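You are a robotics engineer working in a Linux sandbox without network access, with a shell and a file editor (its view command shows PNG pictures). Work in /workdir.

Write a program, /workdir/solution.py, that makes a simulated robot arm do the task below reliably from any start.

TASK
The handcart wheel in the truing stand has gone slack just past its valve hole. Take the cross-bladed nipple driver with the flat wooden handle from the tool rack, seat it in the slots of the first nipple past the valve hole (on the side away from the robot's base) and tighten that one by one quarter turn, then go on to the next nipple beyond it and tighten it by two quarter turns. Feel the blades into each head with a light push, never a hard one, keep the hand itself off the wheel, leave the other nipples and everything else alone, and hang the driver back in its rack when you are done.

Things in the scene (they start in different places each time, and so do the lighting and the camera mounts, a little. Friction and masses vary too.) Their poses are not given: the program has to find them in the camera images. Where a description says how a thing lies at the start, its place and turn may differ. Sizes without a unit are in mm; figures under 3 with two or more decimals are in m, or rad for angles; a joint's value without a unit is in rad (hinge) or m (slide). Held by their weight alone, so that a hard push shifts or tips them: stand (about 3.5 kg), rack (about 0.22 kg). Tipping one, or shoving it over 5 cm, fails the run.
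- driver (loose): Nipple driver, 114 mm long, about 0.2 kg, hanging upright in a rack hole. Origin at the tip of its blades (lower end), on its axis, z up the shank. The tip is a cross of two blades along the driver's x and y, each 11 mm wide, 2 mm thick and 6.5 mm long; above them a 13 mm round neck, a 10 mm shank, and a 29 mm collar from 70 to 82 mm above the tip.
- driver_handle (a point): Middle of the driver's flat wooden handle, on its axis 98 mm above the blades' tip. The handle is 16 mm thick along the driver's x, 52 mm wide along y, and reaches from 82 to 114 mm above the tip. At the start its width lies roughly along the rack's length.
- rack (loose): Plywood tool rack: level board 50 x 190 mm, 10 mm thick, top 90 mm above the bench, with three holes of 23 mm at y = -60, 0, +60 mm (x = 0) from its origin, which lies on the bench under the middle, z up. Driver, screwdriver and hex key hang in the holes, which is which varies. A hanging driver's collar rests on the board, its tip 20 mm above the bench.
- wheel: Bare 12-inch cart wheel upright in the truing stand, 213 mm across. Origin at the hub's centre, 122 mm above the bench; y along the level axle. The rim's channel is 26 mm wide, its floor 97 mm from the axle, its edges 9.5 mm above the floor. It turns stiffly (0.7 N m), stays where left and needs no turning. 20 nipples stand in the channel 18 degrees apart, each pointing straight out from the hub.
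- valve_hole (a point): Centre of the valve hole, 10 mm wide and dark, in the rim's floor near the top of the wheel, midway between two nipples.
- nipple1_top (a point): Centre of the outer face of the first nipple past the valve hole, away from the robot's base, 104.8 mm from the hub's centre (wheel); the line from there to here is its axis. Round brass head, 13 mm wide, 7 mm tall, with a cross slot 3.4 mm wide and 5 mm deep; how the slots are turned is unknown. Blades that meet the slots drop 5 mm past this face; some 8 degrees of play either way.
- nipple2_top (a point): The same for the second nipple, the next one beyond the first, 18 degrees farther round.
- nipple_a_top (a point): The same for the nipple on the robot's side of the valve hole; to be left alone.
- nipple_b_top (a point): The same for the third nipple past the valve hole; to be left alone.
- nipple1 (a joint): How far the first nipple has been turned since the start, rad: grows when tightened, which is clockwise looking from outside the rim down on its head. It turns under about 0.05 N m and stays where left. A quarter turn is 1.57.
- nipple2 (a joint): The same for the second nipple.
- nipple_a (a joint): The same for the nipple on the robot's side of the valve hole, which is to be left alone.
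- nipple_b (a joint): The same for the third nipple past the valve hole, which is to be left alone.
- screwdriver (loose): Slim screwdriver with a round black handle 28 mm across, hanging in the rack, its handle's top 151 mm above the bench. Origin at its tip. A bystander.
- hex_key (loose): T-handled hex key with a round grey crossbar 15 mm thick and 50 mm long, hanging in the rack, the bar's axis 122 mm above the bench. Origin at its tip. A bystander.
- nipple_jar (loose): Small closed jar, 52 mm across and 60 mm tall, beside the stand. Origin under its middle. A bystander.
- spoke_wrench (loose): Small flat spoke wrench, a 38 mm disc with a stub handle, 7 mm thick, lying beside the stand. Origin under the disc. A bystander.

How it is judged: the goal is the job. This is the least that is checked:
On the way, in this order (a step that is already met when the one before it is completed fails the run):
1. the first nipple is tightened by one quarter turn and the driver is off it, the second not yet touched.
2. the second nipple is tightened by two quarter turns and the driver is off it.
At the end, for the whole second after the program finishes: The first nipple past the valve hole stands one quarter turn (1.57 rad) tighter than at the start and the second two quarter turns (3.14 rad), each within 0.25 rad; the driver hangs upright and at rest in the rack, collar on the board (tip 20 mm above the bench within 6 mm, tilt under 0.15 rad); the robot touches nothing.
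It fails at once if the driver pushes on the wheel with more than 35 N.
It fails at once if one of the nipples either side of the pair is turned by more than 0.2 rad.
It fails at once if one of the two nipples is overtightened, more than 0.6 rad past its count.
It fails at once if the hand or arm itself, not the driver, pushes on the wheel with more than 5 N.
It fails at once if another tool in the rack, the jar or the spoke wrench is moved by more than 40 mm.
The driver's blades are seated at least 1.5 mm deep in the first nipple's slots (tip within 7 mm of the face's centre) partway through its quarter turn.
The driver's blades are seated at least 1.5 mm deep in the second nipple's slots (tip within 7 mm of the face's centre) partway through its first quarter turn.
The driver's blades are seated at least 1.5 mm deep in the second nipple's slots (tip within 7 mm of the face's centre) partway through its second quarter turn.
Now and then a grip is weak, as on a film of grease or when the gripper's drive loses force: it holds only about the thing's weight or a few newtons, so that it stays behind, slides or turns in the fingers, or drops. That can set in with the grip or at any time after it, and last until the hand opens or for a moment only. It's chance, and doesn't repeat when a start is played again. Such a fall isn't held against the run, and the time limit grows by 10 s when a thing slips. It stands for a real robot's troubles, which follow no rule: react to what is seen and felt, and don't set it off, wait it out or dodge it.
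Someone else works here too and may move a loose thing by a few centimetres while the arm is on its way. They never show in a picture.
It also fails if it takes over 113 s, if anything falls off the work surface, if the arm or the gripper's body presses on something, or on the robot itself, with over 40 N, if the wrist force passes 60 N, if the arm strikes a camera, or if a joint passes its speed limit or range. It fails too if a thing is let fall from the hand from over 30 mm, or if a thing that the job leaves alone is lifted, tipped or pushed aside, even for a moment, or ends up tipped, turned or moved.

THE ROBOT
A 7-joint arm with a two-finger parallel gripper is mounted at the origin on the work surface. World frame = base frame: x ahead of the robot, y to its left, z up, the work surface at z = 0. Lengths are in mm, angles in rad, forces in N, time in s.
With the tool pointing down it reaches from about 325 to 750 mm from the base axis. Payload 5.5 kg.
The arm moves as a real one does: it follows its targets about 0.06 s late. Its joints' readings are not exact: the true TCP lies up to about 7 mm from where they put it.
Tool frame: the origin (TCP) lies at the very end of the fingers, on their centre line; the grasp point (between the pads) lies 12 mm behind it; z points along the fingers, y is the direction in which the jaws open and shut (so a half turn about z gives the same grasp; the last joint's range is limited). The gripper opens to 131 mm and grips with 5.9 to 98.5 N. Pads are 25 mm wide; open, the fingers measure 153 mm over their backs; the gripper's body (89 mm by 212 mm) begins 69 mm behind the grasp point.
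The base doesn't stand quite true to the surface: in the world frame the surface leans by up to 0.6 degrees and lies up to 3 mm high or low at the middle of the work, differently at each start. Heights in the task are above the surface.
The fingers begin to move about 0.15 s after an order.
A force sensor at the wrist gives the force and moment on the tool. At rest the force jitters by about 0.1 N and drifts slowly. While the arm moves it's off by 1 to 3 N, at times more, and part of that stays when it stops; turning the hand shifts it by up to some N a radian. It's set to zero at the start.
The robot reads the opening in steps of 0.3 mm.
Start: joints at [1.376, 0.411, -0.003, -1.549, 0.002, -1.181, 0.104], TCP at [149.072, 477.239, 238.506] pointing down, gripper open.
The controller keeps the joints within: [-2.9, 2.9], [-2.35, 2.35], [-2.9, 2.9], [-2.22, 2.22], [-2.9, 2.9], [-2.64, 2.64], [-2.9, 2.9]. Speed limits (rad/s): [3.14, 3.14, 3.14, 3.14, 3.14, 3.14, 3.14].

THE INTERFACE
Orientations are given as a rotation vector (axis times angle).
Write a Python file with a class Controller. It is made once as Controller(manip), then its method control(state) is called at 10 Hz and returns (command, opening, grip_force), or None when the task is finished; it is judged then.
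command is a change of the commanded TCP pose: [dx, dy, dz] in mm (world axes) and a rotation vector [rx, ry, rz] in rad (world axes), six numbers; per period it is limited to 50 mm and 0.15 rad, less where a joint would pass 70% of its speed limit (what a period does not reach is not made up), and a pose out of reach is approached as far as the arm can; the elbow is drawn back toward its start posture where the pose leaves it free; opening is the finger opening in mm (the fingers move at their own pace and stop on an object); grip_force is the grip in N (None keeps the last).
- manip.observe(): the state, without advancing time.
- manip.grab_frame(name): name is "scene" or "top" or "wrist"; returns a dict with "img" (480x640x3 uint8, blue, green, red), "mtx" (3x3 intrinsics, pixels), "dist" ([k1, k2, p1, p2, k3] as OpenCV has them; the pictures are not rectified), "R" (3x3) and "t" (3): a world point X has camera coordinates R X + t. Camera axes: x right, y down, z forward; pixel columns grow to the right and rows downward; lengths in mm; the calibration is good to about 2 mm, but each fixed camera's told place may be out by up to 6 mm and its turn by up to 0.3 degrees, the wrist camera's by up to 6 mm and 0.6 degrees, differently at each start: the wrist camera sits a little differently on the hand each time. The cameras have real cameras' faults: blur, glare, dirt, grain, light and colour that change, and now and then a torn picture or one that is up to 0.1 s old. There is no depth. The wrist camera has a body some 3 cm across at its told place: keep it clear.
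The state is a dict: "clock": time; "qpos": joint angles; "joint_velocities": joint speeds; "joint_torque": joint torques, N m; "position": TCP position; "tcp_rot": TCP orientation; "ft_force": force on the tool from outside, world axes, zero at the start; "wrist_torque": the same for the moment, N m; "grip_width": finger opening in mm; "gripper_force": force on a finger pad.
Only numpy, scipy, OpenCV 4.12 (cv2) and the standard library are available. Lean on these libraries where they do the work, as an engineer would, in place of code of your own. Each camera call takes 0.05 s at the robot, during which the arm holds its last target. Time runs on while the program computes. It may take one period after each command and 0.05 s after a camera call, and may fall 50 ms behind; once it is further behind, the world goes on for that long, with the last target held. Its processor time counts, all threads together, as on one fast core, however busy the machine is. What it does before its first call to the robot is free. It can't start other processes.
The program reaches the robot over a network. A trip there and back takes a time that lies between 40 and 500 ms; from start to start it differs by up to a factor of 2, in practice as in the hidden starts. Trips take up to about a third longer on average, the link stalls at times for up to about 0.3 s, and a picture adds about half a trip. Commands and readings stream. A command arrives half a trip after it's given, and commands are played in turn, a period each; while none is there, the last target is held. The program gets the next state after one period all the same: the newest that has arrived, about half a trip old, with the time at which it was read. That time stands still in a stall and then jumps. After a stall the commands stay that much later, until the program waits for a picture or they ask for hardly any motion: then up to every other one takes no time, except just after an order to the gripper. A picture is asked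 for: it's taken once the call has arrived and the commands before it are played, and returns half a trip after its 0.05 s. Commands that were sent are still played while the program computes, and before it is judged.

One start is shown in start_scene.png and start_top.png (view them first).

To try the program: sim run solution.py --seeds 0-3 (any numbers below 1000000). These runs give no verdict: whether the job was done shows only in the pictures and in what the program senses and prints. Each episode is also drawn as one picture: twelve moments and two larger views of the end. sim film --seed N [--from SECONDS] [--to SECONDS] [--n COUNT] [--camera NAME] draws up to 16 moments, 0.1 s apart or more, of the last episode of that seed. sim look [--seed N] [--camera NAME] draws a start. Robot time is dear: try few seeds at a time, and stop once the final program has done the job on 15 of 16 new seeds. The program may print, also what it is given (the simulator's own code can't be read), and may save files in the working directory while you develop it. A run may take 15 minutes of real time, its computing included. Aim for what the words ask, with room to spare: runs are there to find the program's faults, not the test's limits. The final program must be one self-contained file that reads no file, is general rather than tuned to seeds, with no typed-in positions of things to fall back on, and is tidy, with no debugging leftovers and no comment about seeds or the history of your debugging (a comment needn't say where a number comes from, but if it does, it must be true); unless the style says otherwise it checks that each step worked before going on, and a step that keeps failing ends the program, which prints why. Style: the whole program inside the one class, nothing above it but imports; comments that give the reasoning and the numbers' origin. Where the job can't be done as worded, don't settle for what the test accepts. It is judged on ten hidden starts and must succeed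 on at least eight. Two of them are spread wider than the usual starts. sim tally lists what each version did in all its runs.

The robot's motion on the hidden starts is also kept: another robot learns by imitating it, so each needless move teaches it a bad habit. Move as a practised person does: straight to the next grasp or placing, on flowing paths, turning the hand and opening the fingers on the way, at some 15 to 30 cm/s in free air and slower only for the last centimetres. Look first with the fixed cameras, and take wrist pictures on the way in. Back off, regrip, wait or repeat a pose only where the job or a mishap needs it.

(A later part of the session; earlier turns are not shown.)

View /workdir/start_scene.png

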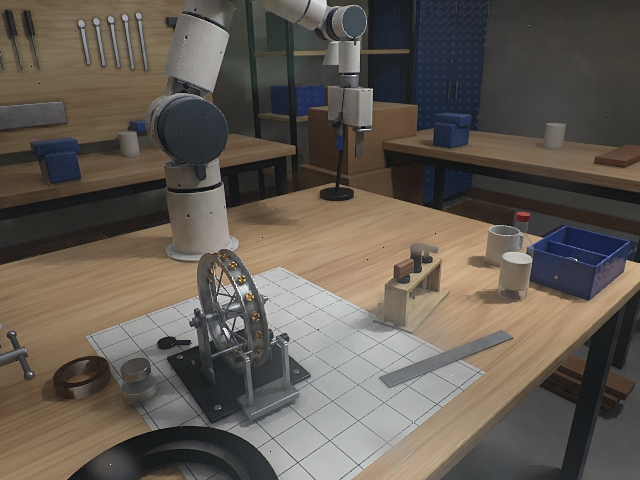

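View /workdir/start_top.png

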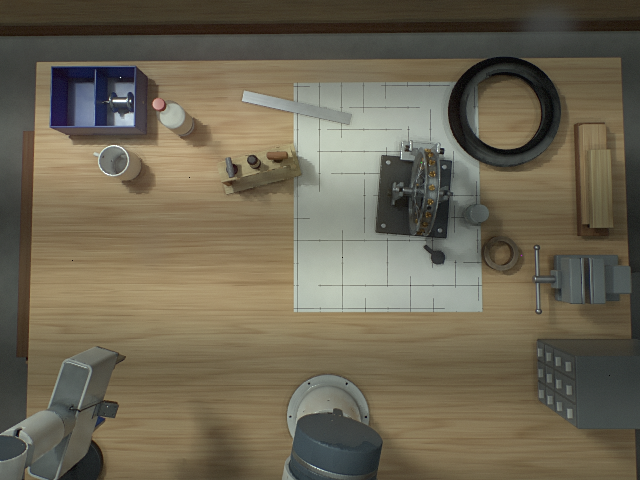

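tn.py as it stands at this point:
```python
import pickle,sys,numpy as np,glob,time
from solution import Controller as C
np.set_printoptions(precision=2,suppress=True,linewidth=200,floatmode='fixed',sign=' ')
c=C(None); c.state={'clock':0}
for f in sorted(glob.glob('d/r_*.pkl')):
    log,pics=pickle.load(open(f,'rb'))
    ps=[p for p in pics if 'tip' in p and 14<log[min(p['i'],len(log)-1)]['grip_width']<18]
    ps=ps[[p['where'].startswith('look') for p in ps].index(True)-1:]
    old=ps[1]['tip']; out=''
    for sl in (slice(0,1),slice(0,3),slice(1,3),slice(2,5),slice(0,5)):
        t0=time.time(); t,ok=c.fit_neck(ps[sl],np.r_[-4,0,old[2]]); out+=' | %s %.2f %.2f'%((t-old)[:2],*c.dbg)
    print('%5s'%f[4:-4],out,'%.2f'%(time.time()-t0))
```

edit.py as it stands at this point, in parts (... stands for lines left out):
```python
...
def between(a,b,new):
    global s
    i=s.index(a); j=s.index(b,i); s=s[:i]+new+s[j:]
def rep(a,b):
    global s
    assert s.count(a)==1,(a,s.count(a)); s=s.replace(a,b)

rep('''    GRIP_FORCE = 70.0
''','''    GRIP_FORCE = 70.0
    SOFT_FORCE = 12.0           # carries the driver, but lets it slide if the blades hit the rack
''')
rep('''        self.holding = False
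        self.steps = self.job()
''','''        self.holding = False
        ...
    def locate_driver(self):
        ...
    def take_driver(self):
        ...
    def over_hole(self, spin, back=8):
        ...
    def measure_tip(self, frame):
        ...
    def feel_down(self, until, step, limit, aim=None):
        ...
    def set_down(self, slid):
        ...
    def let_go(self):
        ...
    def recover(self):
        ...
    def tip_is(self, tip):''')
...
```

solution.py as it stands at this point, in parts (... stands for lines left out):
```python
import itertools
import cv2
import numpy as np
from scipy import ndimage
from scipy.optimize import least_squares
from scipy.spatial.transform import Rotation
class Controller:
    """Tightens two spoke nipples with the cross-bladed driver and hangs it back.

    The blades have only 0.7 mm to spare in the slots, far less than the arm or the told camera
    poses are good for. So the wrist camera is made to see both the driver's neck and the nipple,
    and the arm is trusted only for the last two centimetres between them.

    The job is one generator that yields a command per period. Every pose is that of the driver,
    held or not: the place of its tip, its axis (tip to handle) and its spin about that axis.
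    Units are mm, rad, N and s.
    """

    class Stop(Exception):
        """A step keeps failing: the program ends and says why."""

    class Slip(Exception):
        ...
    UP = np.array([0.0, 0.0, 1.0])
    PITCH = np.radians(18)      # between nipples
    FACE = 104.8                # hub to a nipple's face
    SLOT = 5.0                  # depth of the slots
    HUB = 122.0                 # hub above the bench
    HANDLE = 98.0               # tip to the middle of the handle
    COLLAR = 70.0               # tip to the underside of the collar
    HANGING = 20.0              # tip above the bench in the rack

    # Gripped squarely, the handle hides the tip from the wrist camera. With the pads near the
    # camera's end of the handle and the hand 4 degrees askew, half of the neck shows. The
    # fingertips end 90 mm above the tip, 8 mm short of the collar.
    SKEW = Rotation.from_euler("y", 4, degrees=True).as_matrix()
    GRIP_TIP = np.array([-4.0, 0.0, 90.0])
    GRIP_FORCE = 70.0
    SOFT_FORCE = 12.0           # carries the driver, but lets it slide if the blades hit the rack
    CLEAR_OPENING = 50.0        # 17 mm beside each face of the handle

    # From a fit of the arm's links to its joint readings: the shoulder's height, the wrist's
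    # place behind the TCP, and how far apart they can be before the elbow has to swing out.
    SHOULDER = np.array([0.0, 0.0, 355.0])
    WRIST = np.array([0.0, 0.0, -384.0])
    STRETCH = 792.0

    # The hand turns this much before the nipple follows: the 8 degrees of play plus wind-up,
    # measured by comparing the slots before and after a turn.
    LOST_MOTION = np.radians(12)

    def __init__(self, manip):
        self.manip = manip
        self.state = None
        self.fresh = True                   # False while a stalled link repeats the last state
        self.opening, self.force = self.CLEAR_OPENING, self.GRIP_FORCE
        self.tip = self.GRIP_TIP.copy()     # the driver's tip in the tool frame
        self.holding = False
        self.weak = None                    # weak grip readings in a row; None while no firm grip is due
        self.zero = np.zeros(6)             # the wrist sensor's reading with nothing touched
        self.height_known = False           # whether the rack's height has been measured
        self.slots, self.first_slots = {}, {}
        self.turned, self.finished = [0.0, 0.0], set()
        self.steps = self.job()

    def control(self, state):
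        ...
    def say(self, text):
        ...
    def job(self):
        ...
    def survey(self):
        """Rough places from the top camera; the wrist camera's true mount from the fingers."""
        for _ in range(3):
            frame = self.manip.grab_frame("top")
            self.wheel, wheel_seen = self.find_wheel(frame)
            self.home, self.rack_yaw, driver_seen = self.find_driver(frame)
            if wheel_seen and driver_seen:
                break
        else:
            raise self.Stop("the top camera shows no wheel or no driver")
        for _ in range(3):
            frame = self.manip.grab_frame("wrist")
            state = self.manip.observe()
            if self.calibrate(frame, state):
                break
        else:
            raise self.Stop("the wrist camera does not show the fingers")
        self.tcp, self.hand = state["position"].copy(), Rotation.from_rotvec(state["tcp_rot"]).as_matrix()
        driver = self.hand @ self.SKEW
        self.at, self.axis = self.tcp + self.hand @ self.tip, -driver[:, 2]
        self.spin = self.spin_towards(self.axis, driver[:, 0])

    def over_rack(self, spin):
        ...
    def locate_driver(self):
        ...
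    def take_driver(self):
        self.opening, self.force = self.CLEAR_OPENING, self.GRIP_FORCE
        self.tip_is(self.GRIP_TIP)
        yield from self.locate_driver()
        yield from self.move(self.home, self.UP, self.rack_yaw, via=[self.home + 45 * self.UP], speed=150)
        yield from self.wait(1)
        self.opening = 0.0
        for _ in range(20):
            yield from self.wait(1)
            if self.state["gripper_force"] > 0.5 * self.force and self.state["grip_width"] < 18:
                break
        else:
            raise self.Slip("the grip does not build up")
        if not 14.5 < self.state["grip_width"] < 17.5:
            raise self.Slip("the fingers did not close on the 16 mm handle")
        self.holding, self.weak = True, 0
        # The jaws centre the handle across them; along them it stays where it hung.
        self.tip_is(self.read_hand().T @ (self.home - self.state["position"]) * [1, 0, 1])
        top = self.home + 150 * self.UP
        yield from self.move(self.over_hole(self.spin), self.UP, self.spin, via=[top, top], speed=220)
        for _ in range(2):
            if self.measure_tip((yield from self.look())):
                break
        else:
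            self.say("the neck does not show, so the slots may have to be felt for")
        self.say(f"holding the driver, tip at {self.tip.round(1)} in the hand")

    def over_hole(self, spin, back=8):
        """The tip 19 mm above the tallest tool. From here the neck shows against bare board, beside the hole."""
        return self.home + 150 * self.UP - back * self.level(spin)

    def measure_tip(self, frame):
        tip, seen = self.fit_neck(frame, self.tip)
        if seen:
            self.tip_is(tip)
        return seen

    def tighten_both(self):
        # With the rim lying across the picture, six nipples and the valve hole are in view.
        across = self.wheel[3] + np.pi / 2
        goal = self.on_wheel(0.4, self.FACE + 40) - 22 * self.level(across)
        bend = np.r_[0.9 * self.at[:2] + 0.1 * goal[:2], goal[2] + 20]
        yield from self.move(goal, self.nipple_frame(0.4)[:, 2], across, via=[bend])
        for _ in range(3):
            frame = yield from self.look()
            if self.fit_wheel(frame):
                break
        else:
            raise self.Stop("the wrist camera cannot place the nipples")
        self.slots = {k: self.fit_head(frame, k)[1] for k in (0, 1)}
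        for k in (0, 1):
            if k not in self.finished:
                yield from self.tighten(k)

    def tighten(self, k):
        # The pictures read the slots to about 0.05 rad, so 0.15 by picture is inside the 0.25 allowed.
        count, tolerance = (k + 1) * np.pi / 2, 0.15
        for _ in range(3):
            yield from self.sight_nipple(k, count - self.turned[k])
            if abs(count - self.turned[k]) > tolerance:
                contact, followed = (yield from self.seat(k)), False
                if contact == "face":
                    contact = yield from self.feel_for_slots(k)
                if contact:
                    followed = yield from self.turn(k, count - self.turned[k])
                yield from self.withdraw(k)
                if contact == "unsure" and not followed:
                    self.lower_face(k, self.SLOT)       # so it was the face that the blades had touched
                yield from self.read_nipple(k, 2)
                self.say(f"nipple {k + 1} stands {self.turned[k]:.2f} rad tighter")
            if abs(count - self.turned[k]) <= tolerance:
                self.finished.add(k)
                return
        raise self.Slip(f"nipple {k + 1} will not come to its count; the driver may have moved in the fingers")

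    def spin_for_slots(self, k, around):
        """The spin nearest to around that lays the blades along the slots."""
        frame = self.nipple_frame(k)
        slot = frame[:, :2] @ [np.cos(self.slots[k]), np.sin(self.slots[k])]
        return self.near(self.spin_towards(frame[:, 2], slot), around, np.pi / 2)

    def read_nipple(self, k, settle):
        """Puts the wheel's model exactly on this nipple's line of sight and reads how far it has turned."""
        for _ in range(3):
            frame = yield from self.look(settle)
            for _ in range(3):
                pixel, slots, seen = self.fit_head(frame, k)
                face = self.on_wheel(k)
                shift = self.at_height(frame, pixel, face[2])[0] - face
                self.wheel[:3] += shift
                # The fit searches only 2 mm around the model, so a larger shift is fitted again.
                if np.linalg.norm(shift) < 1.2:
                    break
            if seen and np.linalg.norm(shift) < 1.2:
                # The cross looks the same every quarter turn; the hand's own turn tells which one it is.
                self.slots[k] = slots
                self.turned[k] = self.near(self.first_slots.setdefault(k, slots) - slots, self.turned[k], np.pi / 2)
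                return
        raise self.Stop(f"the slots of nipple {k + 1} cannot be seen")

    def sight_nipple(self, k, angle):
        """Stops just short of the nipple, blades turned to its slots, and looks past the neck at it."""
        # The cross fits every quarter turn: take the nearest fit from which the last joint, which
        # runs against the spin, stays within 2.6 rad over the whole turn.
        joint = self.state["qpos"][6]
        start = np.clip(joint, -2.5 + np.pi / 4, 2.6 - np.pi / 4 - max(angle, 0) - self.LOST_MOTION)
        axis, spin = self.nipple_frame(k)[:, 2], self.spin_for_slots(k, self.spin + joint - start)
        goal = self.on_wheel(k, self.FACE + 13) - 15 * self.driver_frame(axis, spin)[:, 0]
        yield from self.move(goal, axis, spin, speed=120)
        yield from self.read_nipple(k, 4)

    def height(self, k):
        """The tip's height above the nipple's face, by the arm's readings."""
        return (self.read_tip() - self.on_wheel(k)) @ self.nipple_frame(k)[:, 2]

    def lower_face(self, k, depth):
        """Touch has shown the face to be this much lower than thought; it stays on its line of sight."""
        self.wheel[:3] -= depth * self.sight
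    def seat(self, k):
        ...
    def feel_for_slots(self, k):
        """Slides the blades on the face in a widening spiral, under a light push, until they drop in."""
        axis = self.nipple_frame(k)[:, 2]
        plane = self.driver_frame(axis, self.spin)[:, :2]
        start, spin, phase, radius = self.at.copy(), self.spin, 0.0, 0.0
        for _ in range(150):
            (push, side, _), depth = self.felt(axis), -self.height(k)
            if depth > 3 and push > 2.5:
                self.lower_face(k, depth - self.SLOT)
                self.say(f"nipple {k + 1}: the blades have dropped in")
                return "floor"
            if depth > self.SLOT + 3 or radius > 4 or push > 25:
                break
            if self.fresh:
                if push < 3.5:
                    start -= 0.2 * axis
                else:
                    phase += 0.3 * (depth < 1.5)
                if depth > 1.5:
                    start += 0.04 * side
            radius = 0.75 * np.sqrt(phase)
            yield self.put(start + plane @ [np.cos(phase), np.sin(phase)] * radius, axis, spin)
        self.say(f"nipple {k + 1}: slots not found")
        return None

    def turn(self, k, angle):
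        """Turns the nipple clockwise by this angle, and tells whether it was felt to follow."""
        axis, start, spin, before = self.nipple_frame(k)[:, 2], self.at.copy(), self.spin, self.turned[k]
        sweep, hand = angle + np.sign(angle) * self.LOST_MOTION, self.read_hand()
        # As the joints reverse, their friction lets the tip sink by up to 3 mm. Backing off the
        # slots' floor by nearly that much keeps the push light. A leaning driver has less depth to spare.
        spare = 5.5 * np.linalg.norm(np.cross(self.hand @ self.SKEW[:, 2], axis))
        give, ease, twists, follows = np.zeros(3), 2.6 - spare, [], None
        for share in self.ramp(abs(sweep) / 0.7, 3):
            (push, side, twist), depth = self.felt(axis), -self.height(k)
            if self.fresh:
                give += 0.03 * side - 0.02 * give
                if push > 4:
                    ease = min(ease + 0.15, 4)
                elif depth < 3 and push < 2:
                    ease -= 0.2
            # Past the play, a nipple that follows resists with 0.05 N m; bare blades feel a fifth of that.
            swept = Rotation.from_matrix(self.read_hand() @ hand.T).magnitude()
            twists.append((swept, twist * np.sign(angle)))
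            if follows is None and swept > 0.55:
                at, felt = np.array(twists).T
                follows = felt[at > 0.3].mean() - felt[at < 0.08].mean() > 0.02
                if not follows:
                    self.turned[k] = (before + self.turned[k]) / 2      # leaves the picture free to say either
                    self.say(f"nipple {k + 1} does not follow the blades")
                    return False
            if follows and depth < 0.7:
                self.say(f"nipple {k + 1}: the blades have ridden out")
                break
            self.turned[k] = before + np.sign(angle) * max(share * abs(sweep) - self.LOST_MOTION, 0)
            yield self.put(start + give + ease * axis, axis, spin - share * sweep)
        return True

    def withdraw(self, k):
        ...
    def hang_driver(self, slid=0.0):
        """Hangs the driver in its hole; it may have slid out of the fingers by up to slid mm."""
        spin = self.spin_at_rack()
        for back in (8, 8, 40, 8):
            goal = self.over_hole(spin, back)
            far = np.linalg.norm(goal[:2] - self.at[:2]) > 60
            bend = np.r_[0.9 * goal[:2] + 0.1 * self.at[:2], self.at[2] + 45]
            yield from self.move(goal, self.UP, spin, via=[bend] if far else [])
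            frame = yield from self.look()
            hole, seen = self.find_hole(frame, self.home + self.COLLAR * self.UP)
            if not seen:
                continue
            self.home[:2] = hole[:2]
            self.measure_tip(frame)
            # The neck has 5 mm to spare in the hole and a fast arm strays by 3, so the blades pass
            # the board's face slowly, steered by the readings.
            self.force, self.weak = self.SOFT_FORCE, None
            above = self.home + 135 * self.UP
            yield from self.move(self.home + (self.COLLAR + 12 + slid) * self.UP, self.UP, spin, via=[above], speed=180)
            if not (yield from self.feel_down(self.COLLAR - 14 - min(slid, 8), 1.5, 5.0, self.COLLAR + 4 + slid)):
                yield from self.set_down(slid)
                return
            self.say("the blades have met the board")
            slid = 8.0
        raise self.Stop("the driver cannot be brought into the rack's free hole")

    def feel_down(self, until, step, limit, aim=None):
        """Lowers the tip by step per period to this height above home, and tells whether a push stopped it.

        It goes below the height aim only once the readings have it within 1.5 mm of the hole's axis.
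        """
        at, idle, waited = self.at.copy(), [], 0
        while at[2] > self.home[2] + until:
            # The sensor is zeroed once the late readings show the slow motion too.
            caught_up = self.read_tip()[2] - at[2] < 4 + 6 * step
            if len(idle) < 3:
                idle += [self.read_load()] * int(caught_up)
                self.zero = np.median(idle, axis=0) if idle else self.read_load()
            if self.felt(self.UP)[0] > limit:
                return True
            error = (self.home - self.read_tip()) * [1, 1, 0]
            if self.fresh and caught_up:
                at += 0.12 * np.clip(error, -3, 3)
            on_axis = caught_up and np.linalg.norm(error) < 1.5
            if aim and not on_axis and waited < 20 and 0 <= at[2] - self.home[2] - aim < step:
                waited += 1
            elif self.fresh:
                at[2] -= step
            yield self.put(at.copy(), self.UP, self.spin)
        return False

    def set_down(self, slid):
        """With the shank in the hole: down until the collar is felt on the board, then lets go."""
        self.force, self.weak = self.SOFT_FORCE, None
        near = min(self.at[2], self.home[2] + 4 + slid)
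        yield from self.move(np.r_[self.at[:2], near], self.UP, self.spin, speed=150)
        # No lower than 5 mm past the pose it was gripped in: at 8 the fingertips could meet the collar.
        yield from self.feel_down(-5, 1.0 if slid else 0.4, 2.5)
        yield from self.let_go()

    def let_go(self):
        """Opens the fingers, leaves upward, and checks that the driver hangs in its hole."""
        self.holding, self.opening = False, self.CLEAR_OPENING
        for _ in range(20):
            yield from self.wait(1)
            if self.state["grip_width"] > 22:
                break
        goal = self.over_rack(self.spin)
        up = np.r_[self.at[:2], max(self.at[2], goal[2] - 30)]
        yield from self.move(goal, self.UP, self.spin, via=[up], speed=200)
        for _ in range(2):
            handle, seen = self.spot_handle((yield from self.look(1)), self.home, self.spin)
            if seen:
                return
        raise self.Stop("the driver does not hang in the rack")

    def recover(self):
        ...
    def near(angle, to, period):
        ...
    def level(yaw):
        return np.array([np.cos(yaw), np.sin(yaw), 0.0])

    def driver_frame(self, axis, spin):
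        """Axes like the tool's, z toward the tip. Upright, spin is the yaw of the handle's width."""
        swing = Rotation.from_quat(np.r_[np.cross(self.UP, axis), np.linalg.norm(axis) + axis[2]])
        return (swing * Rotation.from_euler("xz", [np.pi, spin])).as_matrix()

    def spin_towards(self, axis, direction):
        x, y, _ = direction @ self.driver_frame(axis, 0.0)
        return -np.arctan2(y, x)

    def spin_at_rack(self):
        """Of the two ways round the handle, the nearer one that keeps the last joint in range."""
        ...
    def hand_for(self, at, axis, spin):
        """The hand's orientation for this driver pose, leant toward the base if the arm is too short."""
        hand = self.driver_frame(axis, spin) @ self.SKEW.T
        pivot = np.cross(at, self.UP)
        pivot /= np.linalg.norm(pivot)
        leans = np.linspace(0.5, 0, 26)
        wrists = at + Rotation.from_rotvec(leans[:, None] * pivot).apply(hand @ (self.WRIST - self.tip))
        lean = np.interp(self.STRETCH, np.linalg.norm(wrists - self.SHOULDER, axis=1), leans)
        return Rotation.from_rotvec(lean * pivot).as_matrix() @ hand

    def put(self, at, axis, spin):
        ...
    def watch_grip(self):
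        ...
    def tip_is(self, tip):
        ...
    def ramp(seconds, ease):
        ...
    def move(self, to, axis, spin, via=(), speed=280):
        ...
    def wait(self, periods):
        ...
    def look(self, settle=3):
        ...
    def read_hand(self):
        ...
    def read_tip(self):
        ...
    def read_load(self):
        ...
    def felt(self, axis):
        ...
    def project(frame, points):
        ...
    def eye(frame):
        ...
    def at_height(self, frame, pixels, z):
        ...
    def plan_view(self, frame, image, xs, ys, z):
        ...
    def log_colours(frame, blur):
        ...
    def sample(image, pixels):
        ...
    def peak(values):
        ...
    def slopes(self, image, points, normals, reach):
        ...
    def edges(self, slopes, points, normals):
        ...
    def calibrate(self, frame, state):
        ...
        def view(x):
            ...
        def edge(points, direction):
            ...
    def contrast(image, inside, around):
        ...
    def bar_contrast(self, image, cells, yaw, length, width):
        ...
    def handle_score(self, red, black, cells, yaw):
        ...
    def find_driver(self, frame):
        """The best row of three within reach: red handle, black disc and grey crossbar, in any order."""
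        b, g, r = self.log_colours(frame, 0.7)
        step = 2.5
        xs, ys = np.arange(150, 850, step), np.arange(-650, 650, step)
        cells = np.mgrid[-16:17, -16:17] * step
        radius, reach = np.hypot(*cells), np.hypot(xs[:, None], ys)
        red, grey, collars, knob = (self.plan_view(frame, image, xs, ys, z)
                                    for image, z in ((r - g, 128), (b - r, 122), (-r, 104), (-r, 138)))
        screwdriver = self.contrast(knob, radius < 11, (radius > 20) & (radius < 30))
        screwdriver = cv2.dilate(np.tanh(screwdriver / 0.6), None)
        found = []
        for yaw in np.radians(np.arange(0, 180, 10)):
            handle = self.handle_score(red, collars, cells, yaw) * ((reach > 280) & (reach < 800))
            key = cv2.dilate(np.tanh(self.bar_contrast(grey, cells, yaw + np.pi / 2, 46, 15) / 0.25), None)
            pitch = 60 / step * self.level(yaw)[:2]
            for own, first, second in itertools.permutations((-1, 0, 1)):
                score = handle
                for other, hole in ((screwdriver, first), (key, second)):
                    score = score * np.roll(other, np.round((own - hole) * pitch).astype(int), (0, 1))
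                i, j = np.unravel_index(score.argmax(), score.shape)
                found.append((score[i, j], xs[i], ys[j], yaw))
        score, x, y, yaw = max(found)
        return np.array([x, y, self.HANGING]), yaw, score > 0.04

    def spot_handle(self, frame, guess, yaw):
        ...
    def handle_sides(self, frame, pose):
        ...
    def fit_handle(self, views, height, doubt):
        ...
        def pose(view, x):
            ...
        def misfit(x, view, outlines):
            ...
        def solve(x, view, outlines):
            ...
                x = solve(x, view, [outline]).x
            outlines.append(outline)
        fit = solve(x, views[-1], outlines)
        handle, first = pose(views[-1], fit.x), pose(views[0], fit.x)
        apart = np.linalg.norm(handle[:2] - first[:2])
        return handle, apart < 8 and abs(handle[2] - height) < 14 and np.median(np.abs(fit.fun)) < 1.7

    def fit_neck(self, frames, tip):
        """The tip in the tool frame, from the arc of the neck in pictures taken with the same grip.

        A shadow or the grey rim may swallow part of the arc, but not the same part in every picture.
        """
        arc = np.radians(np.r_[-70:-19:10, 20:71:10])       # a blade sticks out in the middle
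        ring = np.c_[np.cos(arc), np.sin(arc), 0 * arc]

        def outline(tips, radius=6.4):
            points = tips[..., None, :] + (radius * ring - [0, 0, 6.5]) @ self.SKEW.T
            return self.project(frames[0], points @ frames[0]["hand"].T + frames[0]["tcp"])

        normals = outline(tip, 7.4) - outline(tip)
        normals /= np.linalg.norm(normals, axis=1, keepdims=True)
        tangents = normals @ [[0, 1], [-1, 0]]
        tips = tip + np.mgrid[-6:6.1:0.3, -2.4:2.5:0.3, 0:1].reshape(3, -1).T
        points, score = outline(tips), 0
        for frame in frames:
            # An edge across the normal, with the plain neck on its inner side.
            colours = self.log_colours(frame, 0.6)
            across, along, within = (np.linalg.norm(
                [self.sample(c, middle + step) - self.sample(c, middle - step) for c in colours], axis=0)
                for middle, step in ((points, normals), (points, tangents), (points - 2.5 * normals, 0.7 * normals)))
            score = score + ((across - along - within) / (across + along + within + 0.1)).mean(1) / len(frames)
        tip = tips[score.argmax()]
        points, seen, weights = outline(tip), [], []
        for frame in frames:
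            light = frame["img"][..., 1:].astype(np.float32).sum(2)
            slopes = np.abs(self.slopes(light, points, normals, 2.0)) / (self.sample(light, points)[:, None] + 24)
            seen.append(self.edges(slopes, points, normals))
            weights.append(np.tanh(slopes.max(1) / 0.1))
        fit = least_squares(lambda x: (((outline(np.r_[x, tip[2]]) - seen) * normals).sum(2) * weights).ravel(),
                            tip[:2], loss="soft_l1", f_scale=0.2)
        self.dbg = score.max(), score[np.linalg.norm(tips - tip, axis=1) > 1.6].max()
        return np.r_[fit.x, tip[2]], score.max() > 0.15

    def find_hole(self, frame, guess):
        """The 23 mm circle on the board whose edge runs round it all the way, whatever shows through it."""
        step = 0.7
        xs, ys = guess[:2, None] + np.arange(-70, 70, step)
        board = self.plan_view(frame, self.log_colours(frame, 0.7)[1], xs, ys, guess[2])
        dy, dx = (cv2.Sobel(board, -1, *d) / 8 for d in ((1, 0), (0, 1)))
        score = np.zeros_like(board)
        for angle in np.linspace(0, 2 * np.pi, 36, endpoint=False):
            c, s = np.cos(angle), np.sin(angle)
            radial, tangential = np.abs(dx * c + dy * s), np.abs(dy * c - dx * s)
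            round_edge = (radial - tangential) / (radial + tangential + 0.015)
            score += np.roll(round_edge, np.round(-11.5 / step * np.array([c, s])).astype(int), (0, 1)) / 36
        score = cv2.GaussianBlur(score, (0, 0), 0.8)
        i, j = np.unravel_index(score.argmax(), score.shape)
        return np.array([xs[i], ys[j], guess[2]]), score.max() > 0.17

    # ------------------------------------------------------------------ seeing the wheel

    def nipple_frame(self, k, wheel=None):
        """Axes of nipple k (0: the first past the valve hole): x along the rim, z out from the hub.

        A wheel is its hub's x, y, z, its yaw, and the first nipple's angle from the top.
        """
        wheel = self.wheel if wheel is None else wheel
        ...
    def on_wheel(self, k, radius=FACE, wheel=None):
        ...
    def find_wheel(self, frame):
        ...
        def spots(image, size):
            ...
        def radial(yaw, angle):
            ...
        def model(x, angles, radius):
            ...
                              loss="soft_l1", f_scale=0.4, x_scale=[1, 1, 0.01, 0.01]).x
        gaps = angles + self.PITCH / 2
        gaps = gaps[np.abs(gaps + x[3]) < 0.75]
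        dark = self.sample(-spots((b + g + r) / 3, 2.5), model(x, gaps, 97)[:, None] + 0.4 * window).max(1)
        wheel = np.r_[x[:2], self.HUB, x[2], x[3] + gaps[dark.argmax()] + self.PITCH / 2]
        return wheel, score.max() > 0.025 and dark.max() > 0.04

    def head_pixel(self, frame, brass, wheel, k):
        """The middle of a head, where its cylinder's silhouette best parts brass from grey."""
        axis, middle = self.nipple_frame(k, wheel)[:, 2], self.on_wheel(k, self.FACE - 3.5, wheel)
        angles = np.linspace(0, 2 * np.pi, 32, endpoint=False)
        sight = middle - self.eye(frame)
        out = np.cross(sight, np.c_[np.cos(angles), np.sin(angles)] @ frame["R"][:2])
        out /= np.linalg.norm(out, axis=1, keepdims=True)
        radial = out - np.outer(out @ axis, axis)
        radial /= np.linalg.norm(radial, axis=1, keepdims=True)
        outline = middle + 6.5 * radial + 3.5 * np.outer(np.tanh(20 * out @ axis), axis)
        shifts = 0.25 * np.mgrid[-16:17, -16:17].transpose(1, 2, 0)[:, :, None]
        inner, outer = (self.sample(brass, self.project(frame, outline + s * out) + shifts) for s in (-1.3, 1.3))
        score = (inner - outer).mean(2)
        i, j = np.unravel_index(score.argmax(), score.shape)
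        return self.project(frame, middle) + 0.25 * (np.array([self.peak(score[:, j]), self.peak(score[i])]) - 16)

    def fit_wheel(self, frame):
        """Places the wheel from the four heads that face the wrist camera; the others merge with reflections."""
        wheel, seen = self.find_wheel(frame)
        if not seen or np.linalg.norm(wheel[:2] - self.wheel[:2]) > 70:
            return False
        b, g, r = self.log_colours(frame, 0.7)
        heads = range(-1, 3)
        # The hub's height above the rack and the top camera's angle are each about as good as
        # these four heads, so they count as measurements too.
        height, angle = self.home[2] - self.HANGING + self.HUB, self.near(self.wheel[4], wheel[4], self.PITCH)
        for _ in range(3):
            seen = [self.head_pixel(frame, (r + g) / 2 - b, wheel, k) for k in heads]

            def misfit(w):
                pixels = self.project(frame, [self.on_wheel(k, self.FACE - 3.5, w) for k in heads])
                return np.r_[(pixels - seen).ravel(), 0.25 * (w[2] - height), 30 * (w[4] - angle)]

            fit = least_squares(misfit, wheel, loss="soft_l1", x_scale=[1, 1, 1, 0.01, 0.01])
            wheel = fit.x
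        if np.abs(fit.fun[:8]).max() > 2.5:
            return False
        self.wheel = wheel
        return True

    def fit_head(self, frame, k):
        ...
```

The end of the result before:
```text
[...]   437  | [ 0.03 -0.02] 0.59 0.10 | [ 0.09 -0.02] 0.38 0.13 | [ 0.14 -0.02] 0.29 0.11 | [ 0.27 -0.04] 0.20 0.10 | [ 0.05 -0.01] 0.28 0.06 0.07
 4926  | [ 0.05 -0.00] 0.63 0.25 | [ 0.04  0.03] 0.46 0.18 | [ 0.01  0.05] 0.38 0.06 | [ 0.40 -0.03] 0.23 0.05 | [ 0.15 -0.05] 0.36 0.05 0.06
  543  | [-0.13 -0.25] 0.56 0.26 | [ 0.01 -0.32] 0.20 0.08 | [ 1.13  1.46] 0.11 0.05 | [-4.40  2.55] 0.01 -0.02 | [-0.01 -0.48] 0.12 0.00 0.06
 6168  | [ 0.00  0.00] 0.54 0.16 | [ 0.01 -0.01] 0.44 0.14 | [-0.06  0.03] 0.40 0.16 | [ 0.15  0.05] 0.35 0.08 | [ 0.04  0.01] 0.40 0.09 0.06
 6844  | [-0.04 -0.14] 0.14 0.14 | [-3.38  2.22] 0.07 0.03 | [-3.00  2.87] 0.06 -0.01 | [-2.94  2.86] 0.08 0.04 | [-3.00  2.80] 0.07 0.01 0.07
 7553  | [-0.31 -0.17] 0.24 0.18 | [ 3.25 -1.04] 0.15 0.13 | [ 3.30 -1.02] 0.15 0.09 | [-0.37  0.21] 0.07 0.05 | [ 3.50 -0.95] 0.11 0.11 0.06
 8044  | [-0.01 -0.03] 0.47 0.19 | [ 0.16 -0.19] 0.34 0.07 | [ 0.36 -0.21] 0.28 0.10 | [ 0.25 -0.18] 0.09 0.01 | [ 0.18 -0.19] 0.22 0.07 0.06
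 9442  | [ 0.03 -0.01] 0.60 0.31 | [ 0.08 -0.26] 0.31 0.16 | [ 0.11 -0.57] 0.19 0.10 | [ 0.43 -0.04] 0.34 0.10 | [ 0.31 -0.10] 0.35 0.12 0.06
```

```bash
cd /workdir && cat > edit5.py <<'E'
exec(open('edit.py').read().split("rep('''    GRIP_FORCE")[0])
rep("np.r_[-70:-19:10, 20:71:10]","self.ARC")
rep("-2.4:2.5:0.3","-1.5:1.6:0.3")
between("            score = score + ((across","        tip = tips[score.argmax()]",'''            # The handle's corner is round too, but it is red inside.
            red = colours[2] - colours[1]
            grey = np.tanh(np.clip(self.sample(red, handle).mean() - self.sample(red, points - 2.5 * normals), 0, None) / self.K)
            score = score + (grey * (across - along - self.W*within) / (across + along + self.W*within + self.E)).mean(1) / len(frames)
''')
rep("        points, score = outline(tips), 0\n","        points, score = outline(tips), 0\n        handle = self.project(frames[0], frames[0]['tcp'] + np.array([[10,y,-15] for y in (-3,0,3)]) @ frames[0]['hand'].T)\n")
open('nk.py','w').write(s)
E
python3 edit5.py; cat > tn.py <<'E'
import pickle,sys,numpy as np,glob,time,itertools
from nk import Controller as C
np.set_printoptions(precision=2,suppress=True,linewidth=200,floatmode='fixed',sign=' ')
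c=C(None); c.state={'clock':0}; D=[]
for f in sorted(glob.glob('d/r_*.pkl')):
    log,pics=pickle.load(open(f,'rb'))
    ps=[p for p in pics if 'tip' in p and 14<log[min(p['i'],len(log)-1)]['grip_width']<18]
    ps=ps[[p['where'].startswith('look') for p in ps].index(True)-1:]
    old=ps[1]['tip'].copy()
    if '7553' in f: old+=[3.1,-1,0]
    D.append((f,ps,old))
for arc,K,W,E in itertools.product([np.r_[-70:-19:10,20:71:10],np.r_[-80:-19:10,20:51:10],np.r_[-50:-19:10,20:81:10],np.r_[-60:-14:9,15:61:9]],[.05,.12],[.5,1],[.05,.12]):
    c.ARC,c.K,c.W,c.E=arc,K,W,E; r=[]
    for f,ps,old in D:
        for sl in (slice(0,3),slice(1,3),slice(2,5),slice(0,5)):
            t,ok=c.fit_neck(ps[sl],np.r_[old[0]-2,0,old[2]]); r.append([np.linalg.norm((t-old)[:2]-[.25,0]),c.dbg[0],c.dbg[0]-c.dbg[1]])
    r=np.array(r).reshape(-1,4,3); print(arc[[0,-1]],K,W,E,'bad',(r[...,0]>1).sum(0),'min score',r[:,0,1].min().round(2),'margins',np.sort(r[:,0,2])[:4],'err',np.sort(r[:,0,0])[-3:])
E
python3 tn.py
```

```text
[-70  70] 0.05 0.5 0.05 bad [ 0  2  2  1] min score 0.14 margins [ 0.01  0.05  0.12  0.15] err [ 0.36  0.37  0.37]
[-70  70] 0.05 0.5 0.12 bad [ 0  2  1  1] min score 0.12 margins [ 0.03  0.03  0.13  0.14] err [ 0.31  0.37  0.41]
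[-70  70] 0.05 1 0.05 bad [ 0  2  1  1] min score 0.05 margins [ 0.00  0.05  0.11  0.15] err [ 0.31  0.37  0.41]
[-70  70] 0.05 1 0.12 bad [ 0  2  1  0] min score 0.04 margins [ 0.02  0.04  0.12  0.15] err [ 0.31  0.37  0.41]
[-70  70] 0.12 0.5 0.05 bad [ 0  2  1  0] min score 0.13 margins [ 0.02  0.07  0.08  0.14] err [ 0.37  0.37  0.41]
[-70  70] 0.12 0.5 0.12 bad [ 0  2  1  0] min score 0.12 margins [ 0.03  0.05  0.09  0.13] err [ 0.31  0.37  0.41]
[-70  70] 0.12 1 0.05 bad [ 0  2  1  0] min score 0.05 margins [ 0.02  0.07  0.08  0.14] err [ 0.31  0.37  0.41]
[-70  70] 0.12 1 0.12 bad [ 0  2  1  0] min score 0.04 margins [ 0.03  0.06  0.08  0.13] err [ 0.31  0.37  0.41]
[-80  50] 0.05 0.5 0.05 bad [ 1  3  1  0] min score 0.23 margins [ 0.01  0.11  0.13  0.14] err [ 0.35  0.41  3.65]
[-80  50] 0.05 0.5 0.12 bad [ 0  2  1  0] min score 0.18 margins [ 0.01  0.10  0.12  0.14] err [ 0.33  0.37  0.43]
[-80  50] 0.05 1 0.05 bad [ 1  1  1  0] min score 0.16 margins [ 0.03  0.11  0.13  0.15] err [ 0.37  0.43  3.65]
[-80  50] 0.05 1 0.12 bad [ 1  1  1  0] min score 0.12 margins [ 0.00  0.10  0.14  0.16] err [ 0.37  0.43  3.65]
[-80  50] 0.12 0.5 0.05 bad [ 1  2  1  0] min score 0.2 margins [ 0.01  0.11  0.13  0.15] err [ 0.35  0.41  3.65]
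[-80  50] 0.12 0.5 0.12 bad [ 0  1  1  0] min score 0.16 margins [ 0.02  0.09  0.11  0.11] err [ 0.33  0.37  0.43]
[-80  50] 0.12 1 0.05 bad [ 1  1  1  0] min score 0.14 margins [ 0.02  0.09  0.12  0.14] err [ 0.37  0.43  3.65]
[-80  50] 0.12 1 0.12 bad [ 0  0  1  0] min score 0.11 margins [ 0.00  0.10  0.11  0.13] err [ 0.33  0.37  0.43]
[-50  80] 0.05 0.5 0.05 bad [ 0  3  1  1] min score 0.08 margins [ 0.02  0.04  0.09  0.15] err [ 0.27  0.36  0.41]
[-50  80] 0.05 0.5 0.12 bad [ 0  3  1  1] min score 0.07 margins [ 0.01  0.04  0.12  0.14] err [ 0.27  0.41  0.53]
[-50  80] 0.05 1 0.05 bad [ 0  2  1  1] min score -0.0 margins [ 0.02  0.03  0.09  0.16] err [ 0.27  0.39  0.41]
[-50  80] 0.05 1 0.12 bad [ 0  2  1  1] min score -0.0 margins [ 0.01  0.04  0.09  0.15] err [ 0.27  0.39  0.41]
[-50  80] 0.12 0.5 0.05 bad [ 0  3  1  1] min score 0.09 margins [ 0.02  0.04  0.08  0.15] err [ 0.35  0.36  0.41]
[-50  80] 0.12 0.5 0.12 bad [ 0  3  1  1] min score 0.07 margins [ 0.03  0.04  0.08  0.13] err [ 0.27  0.41  0.53]
[-50  80] 0.12 1 0.05 bad [ 0  2  1  0] min score 0.01 margins [ 0.03  0.04  0.07  0.15] err [ 0.27  0.36  0.41]
[-50  80] 0.12 1 0.12 bad [ 0  2  1  1] min score 0.0 margins [ 0.02  0.04  0.07  0.14] err [ 0.27  0.39  0.41]
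[-60  60] 0.05 0.5 0.05 bad [ 0  2  1  0] min score 0.21 margins [ 0.02  0.05  0.14  0.15] err [ 0.32  0.40  0.43]
[-60  60] 0.05 0.5 0.12 bad [ 0  1  0  0] min score 0.19 margins [ 0.04  0.04  0.14  0.17] err [ 0.23  0.40  0.43]
[-60  60] 0.05 1 0.05 bad [ 0  2  0  0] min score 0.12 margins [ 0.02  0.05  0.16  0.16] err [ 0.32  0.40  0.43]
[-60  60] 0.05 1 0.12 bad [ 0  1  0  0] min score 0.1 margins [ 0.03  0.05  0.16  0.17] err [ 0.23  0.40  0.43]
[-60  60] 0.12 0.5 0.05 bad [ 0  2  0  0] min score 0.21 margins [ 0.02  0.08  0.10  0.14] err [ 0.32  0.40  0.43]
[-60  60] 0.12 0.5 0.12 bad [ 0  1  0  0] min score 0.18 margins [ 0.04  0.07  0.10  0.15] err [ 0.23  0.40  0.43]
[-60  60] 0.12 1 0.05 bad [ 0  0  0  0] min score 0.12 margins [ 0.02  0.07  0.12  0.15] err [ 0.32  0.40  0.43]
[-60  60] 0.12 1 0.12 bad [ 0  0  0  0] min score 0.1 margins [ 0.03  0.06  0.12  0.15] err [ 0.23  0.40  0.43]
```

```bash
cd /workdir && cp v3.py solution.py && cat > edit6.py <<'E'
exec(open('edit.py').read().split("rep('''    GRIP_FORCE")[0])
between('    def fit_neck(self','    def find_hole(','''    def fit_neck(self, frames, tip):
        """The tip in the tool frame and a score (0.5 is clear), from the neck's arc in pictures of one grip."""
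        arc = np.radians(np.r_[-60:-14:9, 15:61:9])     # a blade sticks out in the middle
        ring = np.c_[np.cos(arc), np.sin(arc), 0 * arc]

        def pixels(points):
            return self.project(frames[0], points @ frames[0]["hand"].T + frames[0]["tcp"])

        def outline(tips, radius=6.5):
            return pixels(tips[..., None, :] + (radius * ring - [0, 0, 6.5]) @ self.SKEW.T)

        normals = outline(tip, 7.5) - outline(tip)
        normals /= np.linalg.norm(normals, axis=1, keepdims=True)
        tangents = normals @ [[0, 1], [-1, 0]]
        tips = np.r_[tip[0], 0, tip[2]] + np.mgrid[-6:6.1:0.3, -1.5:1.6:0.3, 0:1].reshape(3, -1).T
        points, handle, score = outline(tips), pixels(np.array([[10, y, -15] for y in (-3, 0, 3)])), 0
        for frame in frames:
            # An edge all along the arc, plain within. The handle's corner is like that too, but red.
            colours, inner = self.log_colours(frame, 0.6), points - 2.5 * normals
            across, along, within = (np.linalg.norm(
                [self.sample(c, middle + step) - self.sample(c, middle - step) for c in colours], axis=0)
                for middle, step in ((points, normals), (points, tangents), (inner, 0.7 * normals)))
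            red = colours[2] - colours[1]
            grey = np.tanh(np.clip(self.sample(red, handle).mean() - self.sample(red, inner), 0, None) / 0.08)
            score = score + (grey * (across - along - within) / (across + along + within + 0.1)).mean(1)
        tip = tips[score.argmax()]
        points, seen, weights = outline(tip), [], []
        for frame in frames:
            light = frame["img"][..., 1:].astype(np.float32).sum(2)
            slopes = np.abs(self.slopes(light, points, normals, 2.0)) / (self.sample(light, points)[:, None] + 24)
            seen.append(self.edges(slopes, points, normals))
            weights.append(np.tanh(slopes.max(1) / 0.1))
        fit = least_squares(lambda x: (((outline(np.r_[x, tip[2]]) - seen) * normals).sum(2) * weights).ravel(),
                            tip[:2], loss="soft_l1", f_scale=0.2)
        return np.r_[fit.x, tip[2]], score.max() / len(frames)

''')
between('    def measure_tip(self','    def tighten_both','''    def measure_tip(self, frame):
        """Updates the tip's place in the hand with one more picture of the neck."""
        # A shadow or the grey rim may swallow part of the neck, but not the same part in every picture.
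        self.neck_views = self.neck_views[-4:] + [frame]
        tip, score = self.fit_neck(self.neck_views, self.tip)
        if len(self.neck_views) > 1:
            newest, clarity = self.fit_neck([frame], self.tip)
            if clarity > 0.35 and np.linalg.norm(newest - tip) > 1.5:
                self.say("the driver has shifted in the fingers")
                self.neck_views, tip, score = [frame], newest, clarity
        if score > (0.08 if len(self.neck_views) > 2 else 0.25):
            self.tip_is(tip)

''')
between('''        for _ in range(2):
            if self.measure_tip(''','    def over_hole','''        self.neck_views = []
        self.measure_tip((yield from self.look()))
        self.say("holding the driver")

''')
rep('''        self.slots = {k: self.fit_head''','''        self.neck_views.append(frame)
        self.slots = {k: self.fit_head''')
rep('''        self.slots, self.first_slots = {}, {}
''','''        self.neck_views = []                # the latest wrist pictures taken with this grip
        self.slots, self.first_slots = {}, {}
''')
between('    def read_nipple(self','    def sight_nipple','''    def read_nipple(self, k, settle):
        """Puts the wheel's model exactly on this nipple's line of sight and reads how far it has turned."""
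        for _ in range(3):
            frame = yield from self.look(settle)
            if self.measure_head(frame, k):
                self.measure_tip(frame)
                # The cross looks the same every quarter turn; the hand's own turn tells which one it is.
                first = self.first_slots.setdefault(k, self.slots[k])
                self.turned[k] = self.near(first - self.slots[k], self.turned[k], np.pi / 2)
                return True
        return False

    def measure_head(self, frame, k):
        def shift_to(pixel, radius):
            point = self.on_wheel(k, radius)
            shift = self.at_height(frame, pixel, point[2])[0] - point
            self.wheel[:3] += shift
            return np.linalg.norm(shift)

        # From one hand pose to the next the model seems to move by up to 4 mm. The brass outline is
        # found that far off, the slots only within 2 mm.
        before = self.wheel.copy()
        shift_to(self.head_pixel(frame, self.brass(frame), self.wheel, k, 0.65), self.FACE - 3.5)
        for _ in range(3):
            pixel, slots, seen = self.fit_head(frame, k)
            if shift_to(pixel, self.FACE) < 1.2 and seen:
                self.slots[k] = slots
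                return True
        self.wheel = before
        return False

''')
rep('''        yield from self.read_nipple(k, 4)
''','''        if not (yield from self.read_nipple(k, 4)):
            raise self.Stop(f"the slots of nipple {k + 1} cannot be seen")
''')
rep('''                yield from self.read_nipple(k, 2)
                self.say(f"nipple {k + 1} stands {self.turned[k]:.2f} rad tighter")
''','''                proof = "picture" if (yield from self.read_nipple(k, 2)) else "feel alone"
                self.say(f"nipple {k + 1} stands {self.turned[k]:.2f} rad tighter, by {proof}")
''')
rep('''    def head_pixel(self, frame, brass, wheel, k):
        """The middle of a head, where its cylinder's silhouette best parts brass from grey."""''','''    def brass(self, frame):
        b, g, r = self.log_colours(frame, 0.7)
        return (r + g) / 2 - b

    def head_pixel(self, frame, brass, wheel, k, step):
        """The middle of a head, within 16 steps (pixels): where its silhouette best parts brass from grey."""''')
rep("shifts = 0.25 * np.mgrid[-16:17","shifts = step * np.mgrid[-16:17")
rep("middle) + 0.25 * (np.array","middle) + step * (np.array")
rep('''        b, g, r = self.log_colours(frame, 0.7)
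        heads = range(-1, 3)
''','''        brass, heads = self.brass(frame), range(-1, 3)
''')
rep("self.head_pixel(frame, (r + g) / 2 - b, wheel, k)","self.head_pixel(frame, brass, wheel, k, 0.25)")

# hand-centred poses
s=s.replace('driver_frame','hand_frame')
rep('''Every pose is that of the driver,
    held or not: the place of its tip, its axis (tip to handle) and its spin about that axis.''','''A pose is the place of the
    driver's tip (held or not), the hand's axis (fingers to wrist) and its spin about that axis.''')
rep('''        driver = self.hand @ self.SKEW
        self.at, self.axis = self.tcp + self.hand @ self.tip, -driver[:, 2]
        self.spin = self.spin_towards(self.axis, driver[:, 0])''','''        self.at, self.axis = self.tcp + self.hand @ self.tip, -self.hand[:, 2]
        self.spin = self.spin_towards(self.axis, self.hand[:, 0])''')
rep("hand = self.hand_frame(axis, spin) @ self.SKEW.T","hand = self.hand_frame(axis, spin)")
rep("apply(hand @ (self.WRIST - self.tip))","apply(hand[:, 2] * (self.WRIST - self.tip[2]))")
rep("WRIST = np.array([0.0, 0.0, -384.0])","WRIST = -384.0")
rep('''        """Axes like the tool's, z toward the tip. Upright, spin is the yaw of the handle's width."""
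''','''        """The tool's axes for a pose. Pointing down, spin is the yaw of the handle's width."""
''')
rep('''    def spin_towards(self''','''    def upright(self, spin):
        """The hand's axis that holds the driver upright."""
        return self.SKEW[2, 2] * self.UP + self.SKEW[0, 2] * self.level(spin)

    def spin_towards(self''')
import re
s,n=re.subn(r'self\.UP, (spin|self\.spin|self\.rack_yaw)([,)])',r'self.upright(\1), \1\2',s); print(n)
rep('''        # As the joints reverse, their friction lets the tip sink by up to 3 mm. Backing off the
        # slots' floor by nearly that much keeps the push light. A leaning driver has less depth to spare.
        spare = 5.5 * np.linalg.norm(np.cross(self.hand @ self.SKEW[:, 2], axis))
        give, ease, twists, follows = np.zeros(3), 2.6 - spare, [], None
''','''        # Every joint that reverses shifts the tip by its friction, up to 3 mm in all. So the hand
        # turns about its own axis, nearly by the last joint alone; the slots allow for the 4 degrees
        # of skew. It eases off by the 1 mm that it overran while the touch was on its way here.
        give, ease, twists, follows = np.zeros(3), 1.0, [], None
''')
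rep("elif depth < 3 and push < 2:","elif depth < 3.5 and push < 2:")
rep('''    SOFT_FORCE = 12.0           # carries the driver, but lets it slide if the blades hit the rack''','''    SOFT_FORCE = 25.0           # lets the driver slide, below the wrist's limit, if it hits the rack''')
rep('''            self.force, self.weak = self.SOFT_FORCE, None
            above =''','''            above =''')
rep('''        at, idle, waited = self.at.copy(), [], 0
''','''        self.force, self.weak = self.SOFT_FORCE, None
        at, idle, waited = self.at.copy(), [], 0
''')
rep('''        self.force, self.weak = self.SOFT_FORCE, None
        near =''','''        near =''')
rep("min(slid, 8), 1.5, 5.0","min(slid, 8), 1.4, 5.0")
between('''        score = cv2.GaussianBlur(score, (0, 0), 0.8)''','    # ------------------------------------------------------------------ seeing the wheel','''        score = cv2.GaussianBlur(score, (0, 0), 0.8)
        # The screwdriver's top is as round, but black. And the hole is most likely where the driver
        # came from; it is sought farther off only if it is not there.
        wood = self.plan_view(frame, self.brass(frame), xs, ys, guess[2])
        score *= cv2.blur(wood, (19, 19)) > 0.6 * np.median(wood)
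        nearby = np.hypot(xs[:, None] - guess[0], ys - guess[1]) < 8
        if score[nearby].max() > 0.2:
            score *= nearby
        i, j = np.unravel_index(score.argmax(), score.shape)
        return np.array([xs[i], ys[j], guess[2]]), score.max() > 0.2

''')
s=s.replace('self.brass(','self.yellowness(').replace('def brass(','def yellowness(')
open('solution.py','w').write(s)
E
python3 edit6.py; cat > tn.py <<'E'
import pickle,sys,numpy as np,glob,time,itertools
from solution import Controller as C
np.set_printoptions(precision=2,suppress=True,linewidth=220,floatmode='fixed',sign=' ')
c=C(None); c.state={'clock':0}; rng=np.random.default_rng(0)
for f in sorted(glob.glob('d/r_*.pkl')):
    log,pics=pickle.load(open(f,'rb'))
    ps=[p for p in pics if 'tip' in p and 14<log[min(p['i'],len(log)-1)]['grip_width']<18]
    ps=ps[[p['where'].startswith('look') for p in ps].index(True)-1:]
    old=ps[1]['tip'].copy()
    if '7553' in f: old+=[3.1,-1,0]
    r=[c.fit_neck([p],old) for p in ps]
    print(f,'single wrong scores',[round(s,2) for t,s in r if np.linalg.norm(t-old)>1.2],'3:',(c.fit_neck(ps[:3],old)[0]-old)[:2],'%.2f'%c.fit_neck(ps[:3],old)[1])
    for p in ps:
        if p['where'].startswith(('hang','take','rec')):
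            h,ok=c.find_hole(p,p['home']+[0,0,70]); h2,ok2=c.find_hole(p,p['home']+[20,25,70]); print('    hole',(h-p['home'])[:2],ok,(h2-p['home'])[:2],ok2)
    out=''
    for p in ps:
        if 'nipple' in p['where'] or 'check' in p['where']:
            k=int(np.argmin([np.linalg.norm(p['tcp']+p['hand']@p['tip']+15*p['hand'][:,0]-c.on_wheel(k,120,wheel=p['wheel'])) for k in (0,1)])); R=[]
            for d in ([0,0],[2.5,0],[0,2.5],[-2,-2]):
                c.wheel=p['wheel'].copy(); c.wheel[:2]+=d; ok=c.measure_head(p,k); R.append(np.r_[c.wheel[:2]-p['wheel'][:2],c.slots.get(k,0)] if ok else [np.nan]*3)
            R=np.array(R); out+=' %.1f/%.2f/%d'%(np.linalg.norm(R[0,:2]),np.nanmax(np.nanmax(R,0)-np.nanmin(R,0)),np.isnan(R[:,0]).sum())
    print('    heads',out)
E
python3 tn.py 2>&1 | grep -v -i warn
```

```text
8
  R=np.array(R); out+=' %.1f/%.2f/%d'%(np.linalg.norm(R[0,:2]),np.nanmax(np.nanmax(R,0)-np.nanmin(R,0)),np.isnan(R[:,0]).sum())
d/r_100.pkl single wrong scores [np.float32(0.11)] 3: [ 0.06 -0.08] 0.29
    hole [ 1.40  0.00] True [ 1.80 -0.20] True
    hole [ 0.70  1.40] True [ 0.40  1.20] True
    heads  0.9/0.07/0 0.5/0.01/0 1.4/0.01/0 1.0/0.09/0
d/r_2359.pkl single wrong scores [np.float32(0.3), np.float32(0.06)] 3: [ 0.05 -0.18] 0.31
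    hole [ 0.00 -1.40] True [-0.30 -1.60] True
    hole [ 0.70 -0.70] True [ 0.40 -0.90] True
    heads  1.3/0.01/0 1.0/0.01/0 1.3/0.01/0 0.5/0.02/0
d/r_2550.pkl single wrong scores [] 3: [ 0.16 -0.10] 0.39
    hole [-1.40  0.00] True [-1.70  0.50] True
    hole [ 1.40  0.70] True [ 1.10  0.50] True
    heads  1.6/0.01/0 2.2/0.01/0 3.9/0.00/0 3.0/0.00/0
d/r_2641.pkl single wrong scores [np.float32(0.18)] 3: [ 0.21  0.01] 0.46
    hole [-1.40 -0.70] True [-1.00 -0.90] True
    hole [ 0.00  0.00] True [-0.30 -0.20] True
    heads  0.3/0.01/0 0.6/0.02/0 0.5/0.01/0 0.6/0.04/0
d/r_2805.pkl single wrong scores [np.float32(0.13), np.float32(0.08)] 3: [ 0.28 -0.12] 0.45
    hole [ 2.10  0.70] True [ 12.30  22.90] True
    heads  0.9/0.02/0 2.1/0.90/0 4.0/0.01/0 1.0/0.00/0 1.1/0.00/0 8.8/0.01/0 4.0/0.02/0 nan/0.02/2
d/r_3343.pkl single wrong scores [np.float32(0.55)] 3: [ 0.20 -0.09] 0.36
    hole [ 0.70  2.10] True [ 0.40  1.90] True
    hole [ 0.00  2.80] True [ 0.40  2.60] True
    hole [ 0.70  0.70] True [ 1.10  0.50] True
    heads  0.8/0.01/0 1.2/0.01/0 2.0/0.01/0 0.4/0.02/0
d/r_3971.pkl single wrong scores [] 3: [-0.08 -0.02] 0.27
    hole [ 1.40  2.10] True [ 1.10  1.90] True
    hole [ 2.80  1.40] True [ 3.20  1.20] True
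    heads  1.2/0.01/0 0.5/0.01/0 0.2/0.02/0 1.1/0.00/0
d/r_408.pkl single wrong scores [] 3: [ 0.14  0.11] 0.40
    hole [-0.70  0.00] True [-0.30  0.50] True
    hole [ 0.70 -2.80] True [ 0.40 -3.00] True
    heads  0.3/0.01/0 1.6/0.01/0 1.4/0.02/0 2.1/0.00/0
d/r_437.pkl single wrong scores [np.float32(0.25), np.float32(0.2)] 3: [-0.02  0.01] 0.41
    hole [ 1.40 -2.80] True [ 1.80 -2.30] True
    hole [ 0.00 -2.80] True [ 0.40 -3.00] True
    heads  0.5/0.00/0 0.3/0.00/0 0.7/0.01/0 0.2/0.01/0 0.4/0.03/0 0.8/0.01/0
d/r_4926.pkl single wrong scores [np.float32(0.47), np.float32(-0.01)] 3: [-0.05  0.03] 0.46
    hole [-0.70 -2.10] True [ 13.70  29.20] True
    hole [ 0.00  2.10] True [ 0.40  1.20] True
    hole [-35.00  56.70] True [-35.30  56.50] True
    hole [-14.70  44.10] True [-15.00  44.60] True
    hole [-37.80  50.40] True [-34.60  50.90] True
    heads  1.0/0.01/0 1.3/0.00/0 0.1/0.00/0 1.2/0.01/0
d/r_543.pkl single wrong scores [np.float32(0.09)] 3: [-0.11 -0.36] 0.21
    hole [-0.70  4.90] True [-1.00  5.40] True
    hole [-1.40  5.60] True [-1.00  5.40] True
    heads  0.3/0.00/0 0.8/0.01/0 0.7/0.09/0 1.5/0.03/0
d/r_6168.pkl single wrong scores [] 3: [-0.19 -0.01] 0.43
    hole [ 0.70  2.80] True [ 1.10  3.30] True
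    hole [-0.70  2.80] True [-0.30  2.60] True
    heads  0.9/0.01/0 1.0/0.03/0 1.0/0.02/0 0.7/0.11/0
d/r_6844.pkl single wrong scores [np.float32(0.21), np.float32(0.06)] 3: [-0.05 -0.34] 0.10
    hole [ 1.40  3.50] True [ 1.10  4.00] True
    hole [ 0.70  4.90] True [ 1.10  4.70] True
    heads  0.3/0.00/0 0.5/0.00/0 1.2/0.01/0 0.6/0.07/0
d/r_7553.pkl single wrong scores [np.float32(0.05), np.float32(0.21), np.float32(-0.01), np.float32(-0.08), np.float32(-0.05), np.float32(-0.08)] 3: [ 0.03  0.02] 0.13
    hole [ 0.00 -0.70] True [ 0.40 -0.90] True
    hole [ 0.70 -4.20] True [ 13.00  21.50] True
    hole [  1.40 -16.10] True [  1.80 -16.30] True
    heads  0.6/0.01/0 1.2/0.00/0 1.0/0.01/0 0.9/0.01/0 1.1/0.02/0 0.1/0.00/0 nan/nan/4 nan/nan/4 nan/nan/4
d/r_8044.pkl single wrong scores [] 3: [ 0.05 -0.18] 0.37
    hole [ 1.40  3.50] True [ 1.10  4.00] True
    hole [ 1.40  4.20] True [ 1.10  4.00] True
    heads  1.5/0.00/0 1.4/0.01/0 0.8/0.19/0 0.3/0.04/0
d/r_9442.pkl single wrong scores [np.float32(0.11)] 3: [ 0.02 -0.16] 0.29
    hole [ 0.70  0.00] True [ 0.40 -0.20] True
    hole [ 0.70  0.70] True [ 12.30  27.10] True
    heads  1.2/0.01/0 1.2/0.08/0 1.2/0.00/0 1.6/0.00/0
```

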